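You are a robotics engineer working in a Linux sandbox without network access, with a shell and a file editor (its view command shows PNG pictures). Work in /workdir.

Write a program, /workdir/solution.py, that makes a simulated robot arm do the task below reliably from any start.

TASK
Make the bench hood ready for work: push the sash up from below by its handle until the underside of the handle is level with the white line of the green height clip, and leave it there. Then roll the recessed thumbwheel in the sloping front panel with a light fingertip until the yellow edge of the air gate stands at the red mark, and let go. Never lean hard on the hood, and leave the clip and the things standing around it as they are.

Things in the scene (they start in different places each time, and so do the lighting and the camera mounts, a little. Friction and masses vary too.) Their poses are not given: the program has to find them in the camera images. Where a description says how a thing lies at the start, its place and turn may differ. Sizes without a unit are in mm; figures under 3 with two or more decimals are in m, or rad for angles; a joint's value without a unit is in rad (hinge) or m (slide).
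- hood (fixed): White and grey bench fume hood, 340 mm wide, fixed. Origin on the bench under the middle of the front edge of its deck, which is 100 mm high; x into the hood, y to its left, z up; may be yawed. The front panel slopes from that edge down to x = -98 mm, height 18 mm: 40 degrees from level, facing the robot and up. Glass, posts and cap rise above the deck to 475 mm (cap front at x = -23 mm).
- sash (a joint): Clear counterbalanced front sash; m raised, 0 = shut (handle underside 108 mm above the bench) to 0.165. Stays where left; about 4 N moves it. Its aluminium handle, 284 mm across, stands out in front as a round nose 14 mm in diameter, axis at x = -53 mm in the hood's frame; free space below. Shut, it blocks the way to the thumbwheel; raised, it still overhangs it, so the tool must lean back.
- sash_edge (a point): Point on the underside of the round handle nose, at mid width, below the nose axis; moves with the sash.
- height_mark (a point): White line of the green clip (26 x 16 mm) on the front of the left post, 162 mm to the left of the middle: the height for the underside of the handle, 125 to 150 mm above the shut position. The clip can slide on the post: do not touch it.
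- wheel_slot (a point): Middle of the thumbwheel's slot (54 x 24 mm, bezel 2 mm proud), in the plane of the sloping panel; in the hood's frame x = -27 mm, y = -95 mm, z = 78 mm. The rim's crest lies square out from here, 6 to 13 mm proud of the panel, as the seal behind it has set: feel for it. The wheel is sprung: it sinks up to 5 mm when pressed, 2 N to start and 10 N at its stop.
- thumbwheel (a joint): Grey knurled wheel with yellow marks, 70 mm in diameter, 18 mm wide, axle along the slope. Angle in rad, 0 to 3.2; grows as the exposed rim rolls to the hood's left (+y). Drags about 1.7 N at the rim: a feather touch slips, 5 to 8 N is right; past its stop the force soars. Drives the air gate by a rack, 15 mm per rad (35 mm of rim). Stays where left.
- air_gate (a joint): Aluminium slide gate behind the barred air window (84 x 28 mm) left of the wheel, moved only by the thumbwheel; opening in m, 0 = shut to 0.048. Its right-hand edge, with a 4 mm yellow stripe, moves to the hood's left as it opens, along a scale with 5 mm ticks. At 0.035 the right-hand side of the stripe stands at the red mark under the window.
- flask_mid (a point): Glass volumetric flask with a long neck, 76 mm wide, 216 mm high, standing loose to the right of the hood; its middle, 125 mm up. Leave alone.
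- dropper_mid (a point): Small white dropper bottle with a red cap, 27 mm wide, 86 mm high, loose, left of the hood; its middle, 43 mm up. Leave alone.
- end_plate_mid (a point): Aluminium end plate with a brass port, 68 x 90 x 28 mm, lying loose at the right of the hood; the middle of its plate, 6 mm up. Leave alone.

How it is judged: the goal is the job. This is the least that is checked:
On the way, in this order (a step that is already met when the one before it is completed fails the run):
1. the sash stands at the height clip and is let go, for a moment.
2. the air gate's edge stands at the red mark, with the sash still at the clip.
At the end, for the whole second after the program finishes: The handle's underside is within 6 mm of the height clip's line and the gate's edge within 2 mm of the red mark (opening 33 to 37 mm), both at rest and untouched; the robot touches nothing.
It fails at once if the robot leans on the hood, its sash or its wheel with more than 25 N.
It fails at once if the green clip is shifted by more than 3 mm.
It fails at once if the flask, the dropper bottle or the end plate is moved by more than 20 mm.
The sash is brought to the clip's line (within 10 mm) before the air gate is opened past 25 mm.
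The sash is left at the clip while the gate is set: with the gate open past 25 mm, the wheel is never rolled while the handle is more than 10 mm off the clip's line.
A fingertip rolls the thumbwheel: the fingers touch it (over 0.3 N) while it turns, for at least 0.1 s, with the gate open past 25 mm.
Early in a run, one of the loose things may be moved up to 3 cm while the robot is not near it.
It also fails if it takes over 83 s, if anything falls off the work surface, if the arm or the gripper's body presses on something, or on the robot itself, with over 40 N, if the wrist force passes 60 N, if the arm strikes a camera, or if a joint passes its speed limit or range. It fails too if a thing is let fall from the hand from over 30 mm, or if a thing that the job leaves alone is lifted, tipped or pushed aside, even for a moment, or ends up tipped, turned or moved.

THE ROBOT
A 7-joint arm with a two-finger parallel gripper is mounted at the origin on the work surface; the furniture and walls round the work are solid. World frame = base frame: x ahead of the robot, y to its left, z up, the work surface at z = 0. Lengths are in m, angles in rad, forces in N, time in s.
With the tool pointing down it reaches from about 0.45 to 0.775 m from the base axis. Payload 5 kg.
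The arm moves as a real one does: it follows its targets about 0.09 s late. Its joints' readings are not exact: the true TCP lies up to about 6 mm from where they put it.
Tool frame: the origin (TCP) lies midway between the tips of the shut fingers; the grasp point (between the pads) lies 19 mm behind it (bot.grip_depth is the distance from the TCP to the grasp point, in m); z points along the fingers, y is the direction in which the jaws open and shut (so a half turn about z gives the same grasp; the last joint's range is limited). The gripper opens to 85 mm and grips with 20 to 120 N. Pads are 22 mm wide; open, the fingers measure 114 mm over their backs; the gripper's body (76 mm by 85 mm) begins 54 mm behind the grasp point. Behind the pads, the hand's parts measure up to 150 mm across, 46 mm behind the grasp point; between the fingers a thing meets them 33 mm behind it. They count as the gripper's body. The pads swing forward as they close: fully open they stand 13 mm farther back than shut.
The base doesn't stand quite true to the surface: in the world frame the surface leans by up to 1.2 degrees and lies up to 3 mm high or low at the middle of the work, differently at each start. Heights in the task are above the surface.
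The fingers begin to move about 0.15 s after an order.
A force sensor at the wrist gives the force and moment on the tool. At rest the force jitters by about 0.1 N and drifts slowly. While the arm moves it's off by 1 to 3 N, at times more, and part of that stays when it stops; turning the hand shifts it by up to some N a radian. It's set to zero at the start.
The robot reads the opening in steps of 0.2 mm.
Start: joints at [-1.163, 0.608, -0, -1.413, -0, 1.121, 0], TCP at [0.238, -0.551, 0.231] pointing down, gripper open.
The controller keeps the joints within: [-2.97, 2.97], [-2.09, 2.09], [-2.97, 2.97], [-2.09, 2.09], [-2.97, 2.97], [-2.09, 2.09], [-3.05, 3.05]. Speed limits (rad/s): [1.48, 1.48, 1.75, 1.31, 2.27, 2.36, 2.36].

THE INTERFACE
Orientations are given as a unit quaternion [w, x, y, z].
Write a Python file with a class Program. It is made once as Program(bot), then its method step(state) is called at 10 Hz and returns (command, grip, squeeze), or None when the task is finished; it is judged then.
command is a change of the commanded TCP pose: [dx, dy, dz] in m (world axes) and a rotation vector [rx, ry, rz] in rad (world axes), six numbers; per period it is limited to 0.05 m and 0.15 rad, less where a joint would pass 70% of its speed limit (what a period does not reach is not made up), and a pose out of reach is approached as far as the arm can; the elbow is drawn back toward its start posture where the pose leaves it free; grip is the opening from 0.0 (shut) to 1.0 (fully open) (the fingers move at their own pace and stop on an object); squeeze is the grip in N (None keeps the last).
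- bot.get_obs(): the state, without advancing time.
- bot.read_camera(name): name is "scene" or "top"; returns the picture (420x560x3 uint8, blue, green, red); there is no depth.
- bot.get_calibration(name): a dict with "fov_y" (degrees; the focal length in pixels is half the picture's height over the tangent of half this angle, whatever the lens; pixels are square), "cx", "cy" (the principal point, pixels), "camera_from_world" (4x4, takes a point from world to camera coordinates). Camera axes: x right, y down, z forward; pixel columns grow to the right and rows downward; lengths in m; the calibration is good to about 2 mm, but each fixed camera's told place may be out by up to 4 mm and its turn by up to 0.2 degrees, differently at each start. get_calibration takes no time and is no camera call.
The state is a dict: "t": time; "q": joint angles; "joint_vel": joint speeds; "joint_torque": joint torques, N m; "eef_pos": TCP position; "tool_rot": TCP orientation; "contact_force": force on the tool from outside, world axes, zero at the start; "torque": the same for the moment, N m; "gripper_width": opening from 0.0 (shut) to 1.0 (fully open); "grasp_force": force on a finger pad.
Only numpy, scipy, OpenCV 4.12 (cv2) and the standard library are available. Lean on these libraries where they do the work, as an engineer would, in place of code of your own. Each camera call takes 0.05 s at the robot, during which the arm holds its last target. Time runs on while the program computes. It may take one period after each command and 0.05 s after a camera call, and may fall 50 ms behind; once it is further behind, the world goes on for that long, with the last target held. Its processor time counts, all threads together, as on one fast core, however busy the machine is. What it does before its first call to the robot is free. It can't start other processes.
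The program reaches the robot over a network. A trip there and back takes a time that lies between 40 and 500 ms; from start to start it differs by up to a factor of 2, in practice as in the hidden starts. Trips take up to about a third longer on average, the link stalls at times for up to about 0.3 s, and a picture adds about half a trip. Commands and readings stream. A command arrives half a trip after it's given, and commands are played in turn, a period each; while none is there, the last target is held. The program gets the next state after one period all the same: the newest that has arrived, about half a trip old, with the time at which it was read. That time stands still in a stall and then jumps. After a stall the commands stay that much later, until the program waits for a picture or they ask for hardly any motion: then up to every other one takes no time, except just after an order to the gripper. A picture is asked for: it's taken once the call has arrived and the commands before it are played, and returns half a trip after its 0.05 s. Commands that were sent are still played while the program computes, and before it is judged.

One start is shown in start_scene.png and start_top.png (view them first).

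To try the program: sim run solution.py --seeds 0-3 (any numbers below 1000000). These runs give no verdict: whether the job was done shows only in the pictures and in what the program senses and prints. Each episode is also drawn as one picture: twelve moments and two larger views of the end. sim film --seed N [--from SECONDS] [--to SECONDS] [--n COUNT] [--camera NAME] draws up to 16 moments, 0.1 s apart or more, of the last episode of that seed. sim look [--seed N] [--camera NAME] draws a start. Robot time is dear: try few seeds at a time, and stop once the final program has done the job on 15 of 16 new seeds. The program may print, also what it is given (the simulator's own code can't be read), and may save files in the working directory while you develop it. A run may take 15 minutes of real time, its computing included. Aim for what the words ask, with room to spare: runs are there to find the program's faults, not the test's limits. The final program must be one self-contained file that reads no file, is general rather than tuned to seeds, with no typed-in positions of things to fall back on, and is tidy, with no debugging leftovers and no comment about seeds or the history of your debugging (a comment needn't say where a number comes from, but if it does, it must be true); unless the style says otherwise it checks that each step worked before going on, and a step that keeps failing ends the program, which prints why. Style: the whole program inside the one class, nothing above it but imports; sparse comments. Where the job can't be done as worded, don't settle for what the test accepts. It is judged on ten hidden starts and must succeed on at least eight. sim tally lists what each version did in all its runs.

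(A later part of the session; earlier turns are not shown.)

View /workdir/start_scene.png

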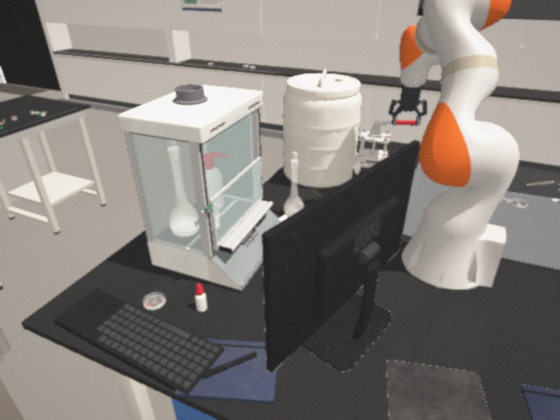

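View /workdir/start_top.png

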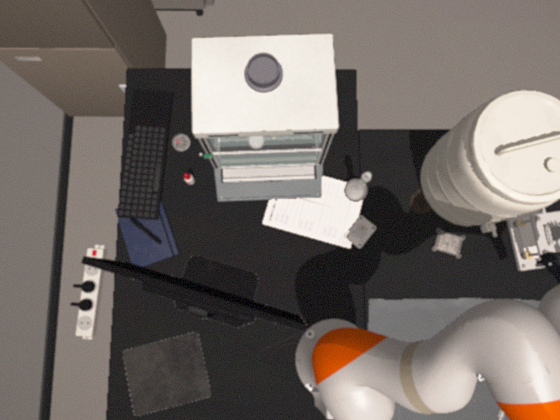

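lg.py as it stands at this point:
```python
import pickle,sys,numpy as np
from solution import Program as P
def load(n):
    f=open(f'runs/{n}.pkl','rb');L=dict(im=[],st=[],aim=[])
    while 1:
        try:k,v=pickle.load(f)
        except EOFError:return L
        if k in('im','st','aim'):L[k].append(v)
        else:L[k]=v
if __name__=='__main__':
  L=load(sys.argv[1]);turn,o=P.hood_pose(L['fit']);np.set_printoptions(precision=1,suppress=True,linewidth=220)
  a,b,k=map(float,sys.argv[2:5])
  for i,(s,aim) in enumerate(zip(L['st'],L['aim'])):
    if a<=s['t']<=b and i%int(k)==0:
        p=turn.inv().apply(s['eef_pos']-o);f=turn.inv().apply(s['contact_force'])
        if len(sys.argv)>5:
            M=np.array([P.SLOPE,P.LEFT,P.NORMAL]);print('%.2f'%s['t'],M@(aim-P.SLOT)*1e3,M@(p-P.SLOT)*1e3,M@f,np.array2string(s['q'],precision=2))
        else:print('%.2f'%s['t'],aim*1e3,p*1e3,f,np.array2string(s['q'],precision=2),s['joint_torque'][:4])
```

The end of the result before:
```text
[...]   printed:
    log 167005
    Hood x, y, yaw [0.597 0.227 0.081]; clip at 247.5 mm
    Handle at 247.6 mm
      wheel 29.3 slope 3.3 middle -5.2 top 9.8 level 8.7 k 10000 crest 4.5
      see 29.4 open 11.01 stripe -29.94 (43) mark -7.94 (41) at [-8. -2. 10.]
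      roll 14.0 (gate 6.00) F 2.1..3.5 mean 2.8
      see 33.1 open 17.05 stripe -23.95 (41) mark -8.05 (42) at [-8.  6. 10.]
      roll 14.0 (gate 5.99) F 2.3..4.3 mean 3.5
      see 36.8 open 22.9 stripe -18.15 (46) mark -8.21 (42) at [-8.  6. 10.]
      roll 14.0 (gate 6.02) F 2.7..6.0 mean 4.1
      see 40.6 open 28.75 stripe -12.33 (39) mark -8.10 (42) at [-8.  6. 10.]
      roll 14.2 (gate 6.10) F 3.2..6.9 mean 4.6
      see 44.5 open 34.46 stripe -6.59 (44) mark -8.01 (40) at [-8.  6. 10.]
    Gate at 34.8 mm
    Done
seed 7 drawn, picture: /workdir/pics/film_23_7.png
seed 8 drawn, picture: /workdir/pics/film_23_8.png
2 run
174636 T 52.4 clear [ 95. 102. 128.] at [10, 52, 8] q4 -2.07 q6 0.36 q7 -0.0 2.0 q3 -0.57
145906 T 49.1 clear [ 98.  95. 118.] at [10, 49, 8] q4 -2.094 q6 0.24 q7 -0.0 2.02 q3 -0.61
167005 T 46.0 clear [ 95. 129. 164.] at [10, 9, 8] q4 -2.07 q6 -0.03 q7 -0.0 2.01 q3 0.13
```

```bash
cd /workdir; python3 lg.py 167005 17.5 34 1 n | cut -c1-125 | awk 'NR<25||NR>55'; echo; python3 lg.py 174636 42.5 47 1 n | cut -c1-75;  python3 lg.py 145906 44 50 2 n
```

View /workdir/pics/film_23_8.png

```text
17.51 [ 61.6  45.  136.1] [ 75.2  45.  140.5] [ 1.1 -0.   0.1] [ 0.69  0.37 -0.16 -1.97 -0.88  0.56  1.25]
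17.60 [ 54.3  45.  132.9] [ 71.2  45.  139.3] [0.1 0.1 0. ] [ 0.7   0.38 -0.17 -1.98 -0.89  0.55  1.27]
17.60 [ 47.   45.  129.8] [ 71.2  45.  139.3] [0.1 0.1 0. ] [ 0.7   0.38 -0.17 -1.98 -0.89  0.55  1.27]
17.82 [ 44.   45.  128.5] [ 63.8  45.  137. ] [ 0.6  0.5 -0.6] [ 0.72  0.38 -0.19 -1.99 -0.9   0.54  1.29]
17.91 [ 43.2  44.4 126.7] [ 60.8  45.  135.7] [1.3 0.2 0.5] [ 0.73  0.39 -0.2  -2.   -0.91  0.53  1.3 ]
18.36 [ 40.6  42.8 121.4] [ 44.   45.  128.5] [ 0.5  0.2 -0.7] [ 0.76  0.41 -0.23 -2.03 -0.96  0.5   1.38]
18.48 [ 36.5  40.1 112.9] [ 44.   45.  128.5] [ 0.8  0.4 -0.7] [ 0.76  0.41 -0.23 -2.03 -0.96  0.5   1.38]
18.57 [ 31.2  36.6 101.9] [ 43.7  44.8 127.6] [ 0.9  0.5 -0.5] [ 0.76  0.41 -0.23 -2.03 -0.96  0.49  1.38]
18.66 [25.  32.6 89.2] [ 42.4  44.1 125. ] [ 1.   0.5 -0.4] [ 0.75  0.41 -0.23 -2.03 -0.96  0.47  1.37]
18.77 [18.3 28.3 75.4] [ 39.1  42.1 118.3] [1.3 0.4 0.2] [ 0.73  0.42 -0.22 -2.04 -0.96  0.43  1.36]
18.88 [11.6 23.9 61.7] [ 34.7  39.2 109.1] [1.2 0.5 0. ] [ 0.69  0.43 -0.22 -2.05 -0.95  0.37  1.34]
18.97 [ 5.4 19.9 48.9] [29.6 35.8 98.6] [ 1.1  0.7 -0.1] [ 0.65  0.44 -0.21 -2.06 -0.95  0.31  1.31]
19.07 [ 0.1 16.4 37.9] [22.7 31.3 84.5] [1.  0.1 1. ] [ 0.58  0.46 -0.19 -2.06 -0.94  0.22  1.26]
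19.17 [-4.  13.7 29.5] [16.4 27.4 72. ] [0.2 0.2 0.2] [ 0.51  0.49 -0.15 -2.07 -0.92  0.16  1.21]
19.26 [-6.6 12.1 24.2] [10.5 23.3 59.8] [ 1.   0.4 -0.4] [ 0.42  0.51 -0.1  -2.06 -0.9   0.1   1.15]
19.38 [-7.4 11.5 22.4] [ 3.7 18.9 45.9] [ 1.8  0.1 -1.3] [ 0.3   0.54 -0.02 -2.06 -0.9   0.05  1.09]
19.45 [-7.4 11.5 22.4] [-0.1 16.3 38.1] [ 0.9  0.1 -0.3] [ 0.23  0.57  0.03 -2.05 -0.91  0.03  1.06]
19.57 [-7.4 11.5 22.4] [-4.4 13.3 29. ] [-0.1 -0.1 -1.6] [ 0.14  0.59  0.1  -2.04 -0.93  0.01  1.03]
19.67 [-7.4 11.5 22.4] [-6.4 11.9 24.7] [ 0.8 -0.2 -0.4] [ 0.1   0.61  0.14 -2.04 -0.94  0.    1.02]
19.77 [-7.4 11.5 22.4] [-7.2 11.5 23.1] [ 0.4 -0.1 -0.7] [ 0.08  0.61  0.15 -2.04 -0.94 -0.    1.01]
19.85 [-7.4 11.5 22.4] [-7.2 11.6 23. ] [ 0.8  0.4 -0.5] [ 0.08  0.61  0.15 -2.04 -0.94 -0.    1.01]
19.97 [-7.4 11.5 22.4] [-7.2 11.7 23. ] [ 0.4  0.2 -0.1] [ 0.08  0.61  0.15 -2.04 -0.94 -0.    1.01]
20.07 [-7.4 11.5 22.4] [-7.2 11.7 23. ] [ 0.4  0.2 -0.1] [ 0.08  0.61  0.15 -2.04 -0.94 -0.    1.01]
20.18 [-7.4 11.5 22.4] [-7.2 11.7 23. ] [ 0.2  0.2 -0.4] [ 0.08  0.61  0.15 -2.04 -0.94 -0.    1.01]
23.38 [-7.4 11.5 12.1] [-7.4 11.5 13.5] [ 0.3  0.3 -0.2] [ 0.1   0.64  0.13 -2.02 -0.91 -0.01  0.98]
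23.47 [-7.4 11.5 11.8] [-7.4 11.5 13.1] [ 0.6  0.2 -0.2] [ 0.1   0.64  0.13 -2.02 -0.91 -0.01  0.98]
23.55 [-7.4 11.5 11.4] [-7.4 11.5 12.8] [ 0.8 -0.  -0.4] [ 0.1   0.64  0.13 -2.02 -0.91 -0.01  0.98]
23.68 [-7.4 11.5 11.1] [-7.4 11.5 12.4] [0.6 0.1 0. ] [ 0.1   0.64  0.13 -2.02 -0.91 -0.01  0.98]
23.77 [-7.4 11.5 10.7] [-7.4 11.5 12.1] [ 0.5 -0.1  0.9] [ 0.1   0.64  0.13 -2.02 -0.91 -0.02  0.98]
23.88 [-7.4 11.5 11.6] [-7.4 11.5 11.7] [ 0.3 -0.3  1.4] [ 0.1   0.64  0.13 -2.02 -0.91 -0.02  0.98]
23.98 [-7.4 11.5 12.7] [-7.4 11.5 11.4] [ 0.5 -0.2  1.8] [ 0.1   0.64  0.13 -2.02 -0.91 -0.02  0.98]
24.07 [-7.4 11.5 14.9] [-7.4 11.5 11.1] [ 0.5 -0.3  2. ] [ 0.1   0.64  0.13 -2.01 -0.91 -0.02  0.98]
24.16 [-7.4 11.5 16. ] [-7.4 11.5 11. ] [ 0.7 -0.4  1.9] [ 0.1   0.64  0.13 -2.01 -0.91 -0.02  0.98]
24.27 [-7.4  9.4 16. ] [-7.5 11.5 11.9] [ 0.6 -0.3  0.8] [ 0.1   0.64  0.13 -2.02 -0.91 -0.02  0.98]
24.35 [-7.4  4.5 16. ] [-7.4 11.5 12.9] [ 0.2  0.2 -0.8] [ 0.1   0.64  0.13 -2.02 -0.91 -0.01  0.98]
24.47 [-7.4 -0.4 16. ] [-7.4 11.5 15. ] [ 1.3  0.3 -0.3] [ 0.09  0.63  0.13 -2.02 -0.91 -0.01  0.98]
24.56 [-7.4 -2.5 16. ] [-7.4 11.1 15.9] [ 0.6  0.5 -0.3] [ 0.09  0.63  0.14 -2.02 -0.91 -0.01  0.98]
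24.67 [-7.4 -2.5 16. ] [-7.4  8.5 16. ] [ 0.6  0.5 -1.3] [ 0.08  0.63  0.14 -2.03 -0.91 -0.01  0.97]
24.77 [-7.4 -2.5 16. ] [-7.4  3.4 16. ] [ 0.1 -0.2 -0. ] [ 0.06  0.63  0.15 -2.03 -0.92 -0.01  0.97]
24.87 [-7.4 -2.5 16. ] [-7.4 -0.5 16. ] [ 0.6 -0.4 -0.5] [ 0.04  0.63  0.16 -2.03 -0.92 -0.01  0.96]
24.98 [-7.4 -2.5 16. ] [-7.4 -2.4 16. ] [ 0.7  0.4 -0.7] [ 0.04  0.63  0.17 -2.03 -0.92 -0.01  0.95]
25.07 [-7.4 -2.5 16. ] [-7.4 -2.5 16. ] [ 0.6  0.5 -0.6] [ 0.03  0.63  0.17 -2.03 -0.9  -0.01  0.93]
25.17 [-7.4 -2.5 15.7] [-7.4 -2.5 16. ] [ 0.8  0.5 -0.6] [ 0.03  0.63  0.17 -2.03 -0.89 -0.01  0.93]
25.27 [-7.4 -2.5 15.3] [-7.4 -2.5 16. ] [ 1.   0.4 -0.8] [ 0.03  0.63  0.17 -2.03 -0.89 -0.01  0.92]
25.37 [-7.4 -2.5 15. ] [-7.4 -2.5 16. ] [ 0.9  0.6 -0.5] [ 0.03  0.63  0.17 -2.03 -0.89 -0.01  0.92]
25.45 [-7.4 -2.5 14.6] [-7.4 -2.5 16. ] [ 0.6  0.5 -0.6] [ 0.03  0.63  0.17 -2.03 -0.89 -0.01  0.92]
25.55 [-7.4 -2.5 14.3] [-7.4 -2.5 15.7] [ 0.7  0.1 -0.5] [ 0.03  0.63  0.17 -2.03 -0.89 -0.01  0.92]
25.67 [-7.4 -2.5 13.9] [-7.4 -2.5 15.3] [ 0.8  0.4 -0.5] [ 0.04  0.63  0.17 -2.03 -0.89 -0.01  0.92]
25.77 [-7.4 -2.5 13.6] [-7.4 -2.5 14.9] [ 0.5  0.3 -0.9] [ 0.04  0.64  0.17 -2.03 -0.89 -0.01  0.92]
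25.87 [-7.4 -2.5 13.2] [-7.4 -2.5 14.6] [ 0.6  0.2 -0.5] [ 0.04  0.64  0.17 -2.03 -0.89 -0.01  0.92]
25.97 [-7.4 -2.5 12.9] [-7.4 -2.5 14.2] [ 0.7  0.4 -0.3] [ 0.04  0.64  0.16 -2.03 -0.89 -0.01  0.92]
26.06 [-7.4 -2.5 12.5] [-7.4 -2.5 13.9] [ 0.8  0.1 -0.1] [ 0.04  0.64  0.16 -2.02 -0.89 -0.01  0.92]
26.06 [-7.4 -2.5 12.4] [-7.4 -2.5 13.9] [ 0.8  0.1 -0.1] [ 0.04  0.64  0.16 -2.02 -0.89 -0.01  0.92]
26.27 [-7.4 -2.5 12. ] [-7.4 -2.5 13.2] [ 0.7  0.2 -0.6] [ 0.04  0.64  0.16 -2.02 -0.89 -0.01  0.92]
26.37 [-7.4 -2.5 11.7] [-7.4 -2.5 12.9] [0.9 0.3 0.3] [ 0.04  0.64  0.16 -2.02 -0.89 -0.01  0.92]
26.47 [-7.4 -2.5 12.4] [-7.4 -2.5 12.7] [0.9 0.1 1. ] [ 0.04  0.64  0.16 -2.02 -0.89 -0.01  0.92]
26.57 [-7.4 -2.5 12.4] [-7.4 -2.5 12.4] [0.7 0.3 1.4] [ 0.04  0.64  0.16 -2.02 -0.89 -0.01  0.92]
26.67 [-7.4 -2.5 12.4] [-7.4 -2.5 12.2] [0.8 0.2 1.7] [ 0.04  0.64  0.16 -2.02 -0.89 -0.01  0.92]
26.77 [-7.4 -2.5 12.4] [-7.4 -2.5 11.9] [ 0.4 -0.   1.8] [ 0.04  0.64  0.16 -2.02 -0.89 -0.01  0.92]
26.88 [-7.4 -2.5 12.4] [-7.5 -2.6 12.2] [ 0.6 -0.1  1.8] [ 0.04  0.64  0.16 -2.02 -0.87 -0.01  0.9 ]
26.97 [-7.4 -2.5 12.4] [-7.5 -2.5 12.4] [ 0.3 -0.4  1.3] [ 0.04  0.64  0.16 -2.02 -0.86 -0.01  0.89]
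27.07 [-7.4 -2.5 12.2] [-7.4 -2.5 12.4] [ 0.6 -0.4  1.7] [ 0.04  0.64  0.16 -2.02 -0.86 -0.01  0.89]
27.17 [-7.4 -2.5 12. ] [-7.4 -2.5 12.4] [ 0.9 -0.2  1.4] [ 0.04  0.64  0.16 -2.02 -0.86 -0.01  0.89]
27.27 [-7.4 -2.5 12. ] [-7.4 -2.5 12.4] [ 0.8 -0.2  1.5] [ 0.04  0.64  0.16 -2.02 -0.86 -0.01  0.89]
27.38 [-7.4 -2.5 12. ] [-7.4 -2.5 12.4] [ 0.7 -0.5  1.4] [ 0.04  0.64  0.16 -2.02 -0.86 -0.01  0.89]
27.46 [-7.4 -2.5 12. ] [-7.5 -2.5 12.3] [ 0.6 -0.3  1.5] [ 0.04  0.64  0.16 -2.02 -0.86 -0.01  0.89]
27.56 [-7.4 -2.5 12. ] [-7.4 -2.5 12.1] [0.6 0.1 1.7] [ 0.04  0.64  0.16 -2.02 -0.86 -0.01  0.89]
27.68 [-7.4 -2.5 11.5] [-7.5 -2.5 12. ] [0.5 0.  1.8] [ 0.04  0.64  0.16 -2.02 -0.86 -0.01  0.89]
27.77 [-7.4 -2.5 10.5] [-7.4 -2.5 12. ] [0.6 0.  1.7] [ 0.04  0.64  0.16 -2.02 -0.86 -0.01  0.89]
27.88 [-7.4 -2.5 10. ] [-7.4 -2.5 12. ] [0.5 0.1 1.8] [ 0.04  0.64  0.16 -2.02 -0.86 -0.01  0.89]
27.96 [-7.4 -2.5 10. ] [-7.5 -2.5 12. ] [ 0.5 -0.1  2.1] [ 0.04  0.64  0.16 -2.02 -0.86 -0.01  0.89]
28.07 [-7.4 -2.5 10. ] [-7.4 -2.5 11.7] [0.6 0.1 2.6] [ 0.04  0.64  0.16 -2.02 -0.86 -0.01  0.89]
28.15 [-7.4 -2.5 10. ] [-7.5 -2.5 11.1] [-0.2 -0.5  6.8] [ 0.04  0.64  0.16 -2.02 -0.86 -0.01  0.89]
28.27 [-7.4 -2.5 10. ] [-7.6 -2.6 10.4] [-0.9 -1.3 17.2] [ 0.04  0.65  0.16 -2.02 -0.86 -0.01  0.89]
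28.38 [-7.4 -2.5 10. ] [-7.7 -2.5 10.2] [-1.1 -1.  20.4] [ 0.04  0.65  0.16 -2.02 -0.86 -0.01  0.89]
28.47 [-7.4 -2.5 10. ] [-7.7 -2.5 10.2] [-1.  -1.2 20.6] [ 0.04  0.65  0.16 -2.02 -0.86 -0.01  0.89]
28.57 [-7.4 -2.5 10. ] [-7.7 -2.5 10.2] [-1.2 -0.8 20.7] [ 0.04  0.65  0.16 -2.02 -0.86 -0.01  0.89]
28.67 [-7.4 -2.5 10. ] [-7.7 -2.5 10.2] [-1.1 -1.  20.5] [ 0.04  0.65  0.16 -2.02 -0.86 -0.01  0.89]
28.76 [-7.4 -2.5 10. ] [-7.7 -2.5 10.2] [-1.2 -0.9 20.5] [ 0.04  0.65  0.16 -2.02 -0.86 -0.01  0.89]
28.83 [-7.4 -2.5 10.9] [-7.7 -2.5 10.2] [-0.9 -0.9 20.7] [ 0.04  0.65  0.16 -2.02 -0.86 -0.01  0.89]
28.97 [-7.4 -2.5 13.1] [-7.7 -2.5 10.2] [-1.1 -0.8 20.7] [ 0.04  0.65  0.16 -2.02 -0.86 -0.01  0.89]
29.06 [-7.4 -2.5 15.3] [-7.7 -2.5 10.2] [-1.2 -1.  20.5] [ 0.04  0.65  0.16 -2.02 -0.86 -0.01  0.89]
29.16 [-7.4 -2.5 16.2] [-7.7 -2.5 10.2] [-1.1 -1.1 20.6] [ 0.04  0.65  0.16 -2.02 -0.86 -0.01  0.89]
29.27 [-7.4 -2.5 16.2] [-7.6 -2.6 10.7] [-0.  -0.9 10.3] [ 0.04  0.65  0.16 -2.02 -0.86 -0.01  0.89]
29.37 [-7.4 -5.1 16.2] [-7.5 -2.5 12.2] [ 0.2 -0.7  1. ] [ 0.04  0.64  0.16 -2.02 -0.86 -0.01  0.89]
29.88 [-7.4 -7.7 16.2] [-7.4 -2.5 16.2] [ 0.7 -0.  -0.3] [ 0.03  0.63  0.17 -2.03 -0.83 -0.01  0.86]
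29.98 [-7.4 -7.7 16.2] [-7.4 -2.5 16.2] [ 0.8 -0.2 -0.6] [ 0.03  0.63  0.17 -2.03 -0.83 -0.01  0.86]
30.07 [-7.4 -7.7 16.2] [-7.4 -3.4 16.2] [ 0.9  0.5 -0. ] [ 0.03  0.63  0.17 -2.03 -0.83 -0.01  0.86]
30.18 [-7.4 -7.7 16.2] [-7.4 -6.1 16.2] [ 0.9  0.4 -0.3] [ 0.02  0.63  0.18 -2.03 -0.83 -0.01  0.85]
30.27 [-7.4 -7.7 16.2] [-7.4 -7.6 16.2] [ 0.5 -0.1 -0.9] [ 0.01  0.63  0.18 -2.03 -0.84 -0.01  0.85]
30.38 [-7.4 -7.7 16.2] [-7.4 -7.7 16.2] [ 0.5  0.2 -0.6] [ 0.01  0.63  0.18 -2.03 -0.84 -0.01  0.85]
30.48 [-7.4 -7.7 15.7] [-7.4 -7.7 16.2] [ 0.8  0.2 -0.7] [ 0.01  0.63  0.18 -2.03 -0.84 -0.01  0.85]
30.57 [-7.4 -7.7 14.4] [-7.4 -7.7 16.2] [ 0.5  0.2 -0.6] [ 0.01  0.63  0.18 -2.03 -0.84 -0.01  0.85]
30.68 [-7.4 -7.7 12.8] [-7.4 -7.7 16.2] [ 0.6  0.3 -0.4] [ 0.01  0.63  0.18 -2.03 -0.84 -0.01  0.85]
30.78 [-7.4 -7.7 11.5] [-7.4 -7.7 16. ] [ 0.7  0.5 -0.8] [ 0.01  0.63  0.18 -2.03 -0.84 -0.01  0.85]
30.88 [-7.4 -7.7 11. ] [-7.4 -7.7 15.3] [ 0.5  0.2 -0.6] [ 0.01  0.63  0.18 -2.03 -0.84 -0.01  0.85]
30.98 [-7.4 -7.7 11. ] [-7.4 -7.7 14. ] [ 0.4  0.3 -0.7] [ 0.01  0.64  0.18 -2.03 -0.84 -0.01  0.85]
31.07 [-7.4 -7.7 11. ] [-7.4 -7.7 12.6] [ 0.5  0.1 -0.5] [ 0.02  0.64  0.18 -2.02 -0.84 -0.01  0.85]
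31.18 [-7.4 -6.6 11.2] [-7.4 -7.7 11.5] [ 0.6 -0.2  1.4] [ 0.02  0.64  0.17 -2.02 -0.84 -0.01  0.85]
31.27 [-7.4 -5.5 11.3] [-7.5 -7.6 11.1] [ 0.5 -0.   2.2] [ 0.02  0.65  0.17 -2.02 -0.84 -0.01  0.85]
31.38 [-7.4 -4.5 11.4] [-7.4 -7.7 11. ] [0.7 0.2 2.1] [ 0.02  0.65  0.17 -2.02 -0.84 -0.01  0.85]
31.48 [-7.4 -3.4 11.5] [-7.5 -7.5 11.1] [ 0.7 -1.7  2.1] [ 0.02  0.65  0.17 -2.02 -0.84 -0.01  0.85]
31.57 [-7.4 -2.3 11.7] [-7.5 -6.6 11.2] [ 1.  -2.2  1.9] [ 0.02  0.64  0.17 -2.02 -0.83 -0.01  0.85]
31.68 [-7.4 -1.2 11.8] [-7.5 -5.4 11.3] [ 1.4 -1.8  2.1] [ 0.03  0.64  0.17 -2.02 -0.83 -0.01  0.86]
31.77 [-7.4 -0.2 11.9] [-7.5 -4.4 11.4] [ 1.2 -2.2  2.1] [ 0.03  0.64  0.17 -2.02 -0.83 -0.01  0.86]
31.88 [-7.4  0.9 11.9] [-7.5 -3.3 11.6] [ 0.6 -2.3  2.3] [ 0.04  0.64  0.16 -2.02 -0.83 -0.01  0.86]
31.98 [-7.4  2.  11.9] [-7.5 -2.2 11.7] [ 0.6 -2.2  1.7] [ 0.04  0.64  0.16 -2.02 -0.83 -0.01  0.86]
32.08 [-7.4  3.1 11.9] [-7.5 -1.2 11.8] [ 1.  -1.8  1.8] [ 0.04  0.64  0.16 -2.02 -0.83 -0.01  0.86]
32.17 [-7.4  4.1 11.9] [-7.5 -0.1 11.9] [ 0.6 -2.   2. ] [ 0.05  0.64  0.16 -2.02 -0.82 -0.01  0.86]
32.28 [-7.4  5.2 11.8] [-7.5  1.1 11.9] [ 0.6 -1.9  2.4] [ 0.05  0.64  0.15 -2.02 -0.82 -0.01  0.86]
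32.37 [-7.4  6.3 11.7] [-7.5  2.  11.9] [ 0.6 -2.   2.2] [ 0.06  0.64  0.15 -2.02 -0.82 -0.01  0.87]
32.48 [-7.4  6.3 11.7] [-7.5  3.1 11.9] [ 0.3 -1.8  2.5] [ 0.06  0.64  0.15 -2.02 -0.82 -0.01  0.87]
32.57 [-7.4  6.3 11.6] [-7.5  4.1 11.9] [ 0.4 -1.7  2.1] [ 0.07  0.64  0.15 -2.02 -0.82 -0.01  0.87]
32.67 [-7.4  6.3 12.8] [-7.5  5.3 11.8] [ 0.6 -1.3  2.8] [ 0.07  0.64  0.15 -2.02 -0.82 -0.01  0.87]
32.77 [-7.4  6.3 15. ] [-7.5  6.1 11.7] [ 0.6 -1.8  2.3] [ 0.07  0.64  0.14 -2.02 -0.82 -0.01  0.87]
32.88 [-7.4  6.3 16.2] [-7.5  6.2 11.7] [ 0.5 -1.6  2.4] [ 0.07  0.64  0.14 -2.02 -0.82 -0.01  0.87]
32.97 [-7.4  6.3 16.2] [-7.5  6.1 11.9] [ 0.7 -1.7  2. ] [ 0.07  0.64  0.14 -2.02 -0.82 -0.01  0.87]
33.07 [-7.4  2.8 16.2] [-7.5  6.2 13.2] [ 0.3 -0.4  0.2] [ 0.07  0.64  0.15 -2.02 -0.82 -0.01  0.87]
33.51 [-7.4 -4.2 16.2] [-7.4  6.3 16.2] [ 0.7 -0.  -0.5] [ 0.07  0.63  0.15 -2.03 -0.82 -0.01  0.87]
33.59 [-7.4 -7.7 16.2] [-7.4  6.3 16.2] [ 0.5 -0.  -0.5] [ 0.07  0.63  0.15 -2.03 -0.82 -0.01  0.87]
33.71 [-7.4 -7.7 16.2] [-7.4  5.  16.2] [ 0.3  0.2 -0.6] [ 0.06  0.63  0.15 -2.03 -0.82 -0.01  0.87]
33.80 [-7.4 -7.7 16.2] [-7.4  1.  16.2] [ 0.4  0.8 -0.6] [ 0.05  0.63  0.16 -2.03 -0.82 -0.01  0.86]
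33.91 [-7.4 -7.7 16.2] [-7.4 -5.1 16.1] [ 0.6 -0.2 -0.4] [ 0.02  0.63  0.18 -2.03 -0.83 -0.01  0.86]

42.71 [-15.5   6.9  25.6] [-19.3  14.2  28.8] [-0.5 -0.6  0.2] [ 0.98  0.73
42.81 [-11.7  -0.3  22.4] [-19.3  14.2  28.8] [-0.7 -0.1  0. ] [ 0.98  0.73
42.89 [-7.8 -7.5 19.2] [-18.9  13.5  28.4] [-0.8  0.  -0. ] [ 0.98  0.73 -0
43.01 [ -5.  -12.8  16.8] [-16.9   9.6  26.7] [-0.9 -0.2  0.1] [ 0.97  0.73
43.11 [ -4.  -14.8  15.9] [-13.9   4.   24.2] [-1.1  0.5  0.2] [ 0.96  0.73
43.20 [ -4.  -14.8  15.9] [-10.4  -2.5  21.3] [-1.1  0.3 -0. ] [ 0.95  0.73
43.30 [ -4.  -14.8  15.9] [-7.  -9.1 18.5] [-0.1 -1.1  0.2] [ 0.93  0.73 -0
43.40 [ -4.  -14.8  15.9] [ -4.8 -13.3  16.7] [-0.5 -1.  -0.3] [ 0.92  0.73
43.51 [ -4.  -14.8  15.9] [ -4.1 -14.7  16. ] [-1.  -0.4  0.1] [ 0.92  0.73
43.58 [ -4.  -14.8  15.5] [ -4.  -14.8  15.9] [-1.1 -0.5  0.2] [ 0.92  0.73
43.71 [ -4.  -14.8  14.4] [ -4.  -14.8  15.9] [-1.  -0.2 -0. ] [ 0.92  0.73
43.80 [ -4.  -14.8  13. ] [ -4.  -14.8  15.9] [-1.3 -0.1  0.5] [ 0.92  0.73
43.88 [ -4.  -14.8  11.9] [ -4.  -14.8  15.9] [-0.9 -0.5  0.2] [ 0.92  0.73
44.01 [ -4.  -14.8  11.5] [ -4.  -14.8  15.1] [-0.8 -0.6  0.3] [ 0.92  0.74
44.11 [ -4.  -14.8  11.5] [ -4.  -14.8  14.5] [-1.  -0.7 -0.1] [ 0.92  0.74
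44.20 [ -4.  -14.8  11.5] [ -4.  -14.8  13.9] [-0.9 -0.2  0.2] [ 0.92  0.74
44.30 [ -4.  -13.7  11.7] [ -4.  -14.8  12.7] [-1.2 -0.4 -0. ] [ 0.92  0.74
44.41 [ -4.  -12.6  11.9] [ -4.  -14.8  11.8] [-1.5 -0.   2.6] [ 0.92  0.75
44.49 [ -4.  -11.6  12. ] [ -4.  -14.8  11.6] [-1.2  0.4  4.3] [ 0.92  0.75
44.59 [ -4.  -10.5  12.1] [ -4.  -14.5  11.6] [-0.6 -0.9  4.1] [ 0.92  0.75
44.68 [-4.  -9.4 12.2] [ -4.1 -13.9  11.8] [-1.  -3.   3.3] [ 0.92  0.75 -0
44.79 [-4.  -8.3 12.2] [ -4.1 -12.8  12. ] [-1.  -2.9  3.1] [ 0.92  0.75 -0
44.91 [-4.  -7.3 12.2] [ -4.  -11.6  12.1] [-0.6 -2.5  3.3] [ 0.92  0.75 -0
45.01 [-4.  -6.2 12.2] [ -4.1 -10.5  12.2] [-0.6 -2.9  3.7] [ 0.93  0.75 -0
45.11 [-4.  -5.1 12.1] [-4.1 -9.4 12.3] [-1.2 -2.8  4.1] [ 0.93  0.75 -0.55
45.19 [-4. -4. 12.] [-4.1 -8.5 12.3] [-0.8 -3.   4.2] [ 0.93  0.75 -0.55 -2
45.31 [-4.  -3.  11.9] [-4.1 -7.2 12.3] [-1.3 -1.9  5. ] [ 0.93  0.75 -0.55
45.41 [-4.  -1.9 11.7] [-4.1 -6.2 12.2] [-0.9 -2.1  5.1] [ 0.93  0.75 -0.55
45.50 [-4.  -0.8 11.5] [-4.1 -5.2 12.2] [-1.1 -2.4  5.4] [ 0.93  0.75 -0.55
45.61 [-4.  -0.8 11.5] [-4.1 -4.  12.1] [-1.3 -2.2  5.8] [ 0.93  0.75 -0.54
45.70 [-4.  -0.8 11.5] [-4.1 -3.  11.9] [-0.8 -1.7  6.4] [ 0.93  0.75 -0.54
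45.81 [-4.  -0.8 12.6] [-4.1 -1.8 11.8] [-0.9 -1.4  6.5] [ 0.93  0.75 -0.54
45.90 [-4.  -0.8 14.8] [-4.1 -1.1 11.6] [-0.8 -0.7  6.4] [ 0.93  0.75 -0.54
46.01 [-4.  -0.8 15.9] [-4.1 -1.  11.6] [-0.9 -0.7  6.4] [ 0.93  0.75 -0.54
46.11 [-5.5  0.6 17.2] [-4.  -1.  12.1] [-0.6 -1.3  2.2] [ 0.93  0.75 -0.54
46.20 [-9.3  4.4 20.4] [-4.  -0.9 13.3] [-0.8 -0.7 -0.4] [ 0.94  0.75 -0.55
46.30 [-14.    9.   24.4] [-4.  -0.8 15. ] [-1.1 -0.4 -0.3] [ 0.94  0.75 -0
46.41 [-17.8  12.7  27.6] [-4.5 -0.3 16.3] [-1.1 -0.3 -0.3] [ 0.94  0.74 -0
46.51 [-19.3  14.2  28.8] [-6.9  1.8 18.3] [-1.  -0.3 -0.6] [ 0.95  0.74 -0
46.61 [-18.3  12.2  27.9] [-10.8   5.9  21.7] [-0.5 -0.7 -0.7] [ 0.97  0.74
44.04 [ -4.1 -14.8  19.7] [ -5.7 -12.3  21.1] [-0.3 -0.6 -0.1] [ 0.95  0.7  -0.57 -2.06 -0.54  0.25  1.21]
44.23 [ -4.1 -14.8  19.7] [ -4.1 -14.8  19.8] [-0.3 -0.1  0.1] [ 0.94  0.7  -0.57 -2.06 -0.54  0.25  1.2 ]
44.43 [ -4.1 -14.8  18.4] [ -4.1 -14.8  19.7] [-0.   0.1  0.2] [ 0.94  0.7  -0.57 -2.06 -0.54  0.25  1.2 ]
44.64 [ -4.1 -14.8  15.3] [ -4.1 -14.8  19.4] [-0.6  0.2  0.4] [ 0.94  0.7  -0.57 -2.06 -0.54  0.24  1.2 ]
44.84 [ -4.1 -14.8  12.8] [ -4.1 -14.8  17.2] [-0.7  0.4  0.1] [ 0.94  0.71 -0.57 -2.05 -0.54  0.24  1.2 ]
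45.04 [ -4.1 -14.8  12.5] [ -4.2 -14.8  14.2] [-1.   0.7  3.4] [ 0.94  0.72 -0.57 -2.05 -0.54  0.24  1.2 ]
45.24 [ -4.1 -13.7  12.6] [ -4.2 -14.8  12.7] [-0.5  0.6  5.2] [ 0.93  0.72 -0.57 -2.04 -0.53  0.24  1.19]
45.44 [ -4.1 -11.6  12.9] [ -4.2 -14.8  12.5] [-0.6 -0.2  5.6] [ 0.93  0.72 -0.57 -2.04 -0.53  0.24  1.19]
45.64 [-4.1 -9.5 13. ] [ -4.2 -13.3  12.8] [ 0.2 -3.3  5. ] [ 0.94  0.72 -0.57 -2.04 -0.53  0.24  1.19]
45.84 [-4.1 -7.4 13. ] [ -4.2 -11.2  13. ] [ 0.4 -2.8  5.9] [ 0.94  0.72 -0.57 -2.04 -0.52  0.24  1.19]
46.03 [-4.1 -5.3 12.8] [-4.2 -9.1 13.1] [-0.  -2.2  5.9] [ 0.94  0.72 -0.57 -2.04 -0.52  0.25  1.19]
46.23 [-4.1 -3.1 12.6] [-4.2 -7.1 13. ] [-0.  -1.9  5.8] [ 0.95  0.72 -0.56 -2.03 -0.52  0.25  1.19]
46.44 [-4.1 -1.  12.2] [-4.2 -4.7 12.8] [-0.1 -1.6  6.1] [ 0.95  0.73 -0.57 -2.03 -0.5   0.25  1.18]
46.64 [-4.1 -1.  12.1] [-4.2 -2.6 12.5] [-0.3 -1.3  5.8] [ 0.95  0.73 -0.57 -2.03 -0.5   0.26  1.18]
46.84 [-4.1 -1.  14.8] [-4.2 -1.2 12.2] [-0.3 -0.8  6.2] [ 0.96  0.73 -0.57 -2.02 -0.49  0.26  1.18]
47.04 [-4.1 -1.  19. ] [-4.2 -1.2 12.8] [-0.6 -0.7  5.4] [ 0.96  0.73 -0.57 -2.02 -0.49  0.26  1.18]
47.23 [-5.6  0.3 21. ] [-4.2 -1.2 16.3] [-0.2 -0.1  0.5] [ 0.96  0.72 -0.57 -2.03 -0.49  0.26  1.18]
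47.44 [-14.9   9.   28.7] [-4.2 -1.  19.5] [-0.2 -0.2 -0.2] [ 0.97  0.71 -0.57 -2.03 -0.49  0.27  1.18]
47.64 [-24.1  17.6  36.5] [-8.5  3.  23.5] [ 0.6  0.2 -1. ] [ 0.99  0.71 -0.58 -2.04 -0.49  0.27  1.19]
47.84 [-27.4  19.   40.3] [-18.7  12.6  32. ] [-1.3  0.4  0.6] [ 1.04  0.71 -0.59 -2.06 -0.48  0.28  1.22]
48.55 [-32.8  19.   47.8] [-25.7  19.   37.9] [-0.   0.1 -0.5] [ 1.07  0.71 -0.6  -2.07 -0.48  0.29  1.24]
48.76 [-32.8  19.   47.8] [-30.   18.9  43.9] [-0.4  0.2  0.4] [ 1.09  0.7  -0.61 -2.08 -0.48  0.29  1.25]
48.96 [-32.8  19.   47.8] [-32.8  19.   47.7] [-0.5 -0.  -0. ] [ 1.11  0.69 -0.61 -2.09 -0.48  0.29  1.25]
```

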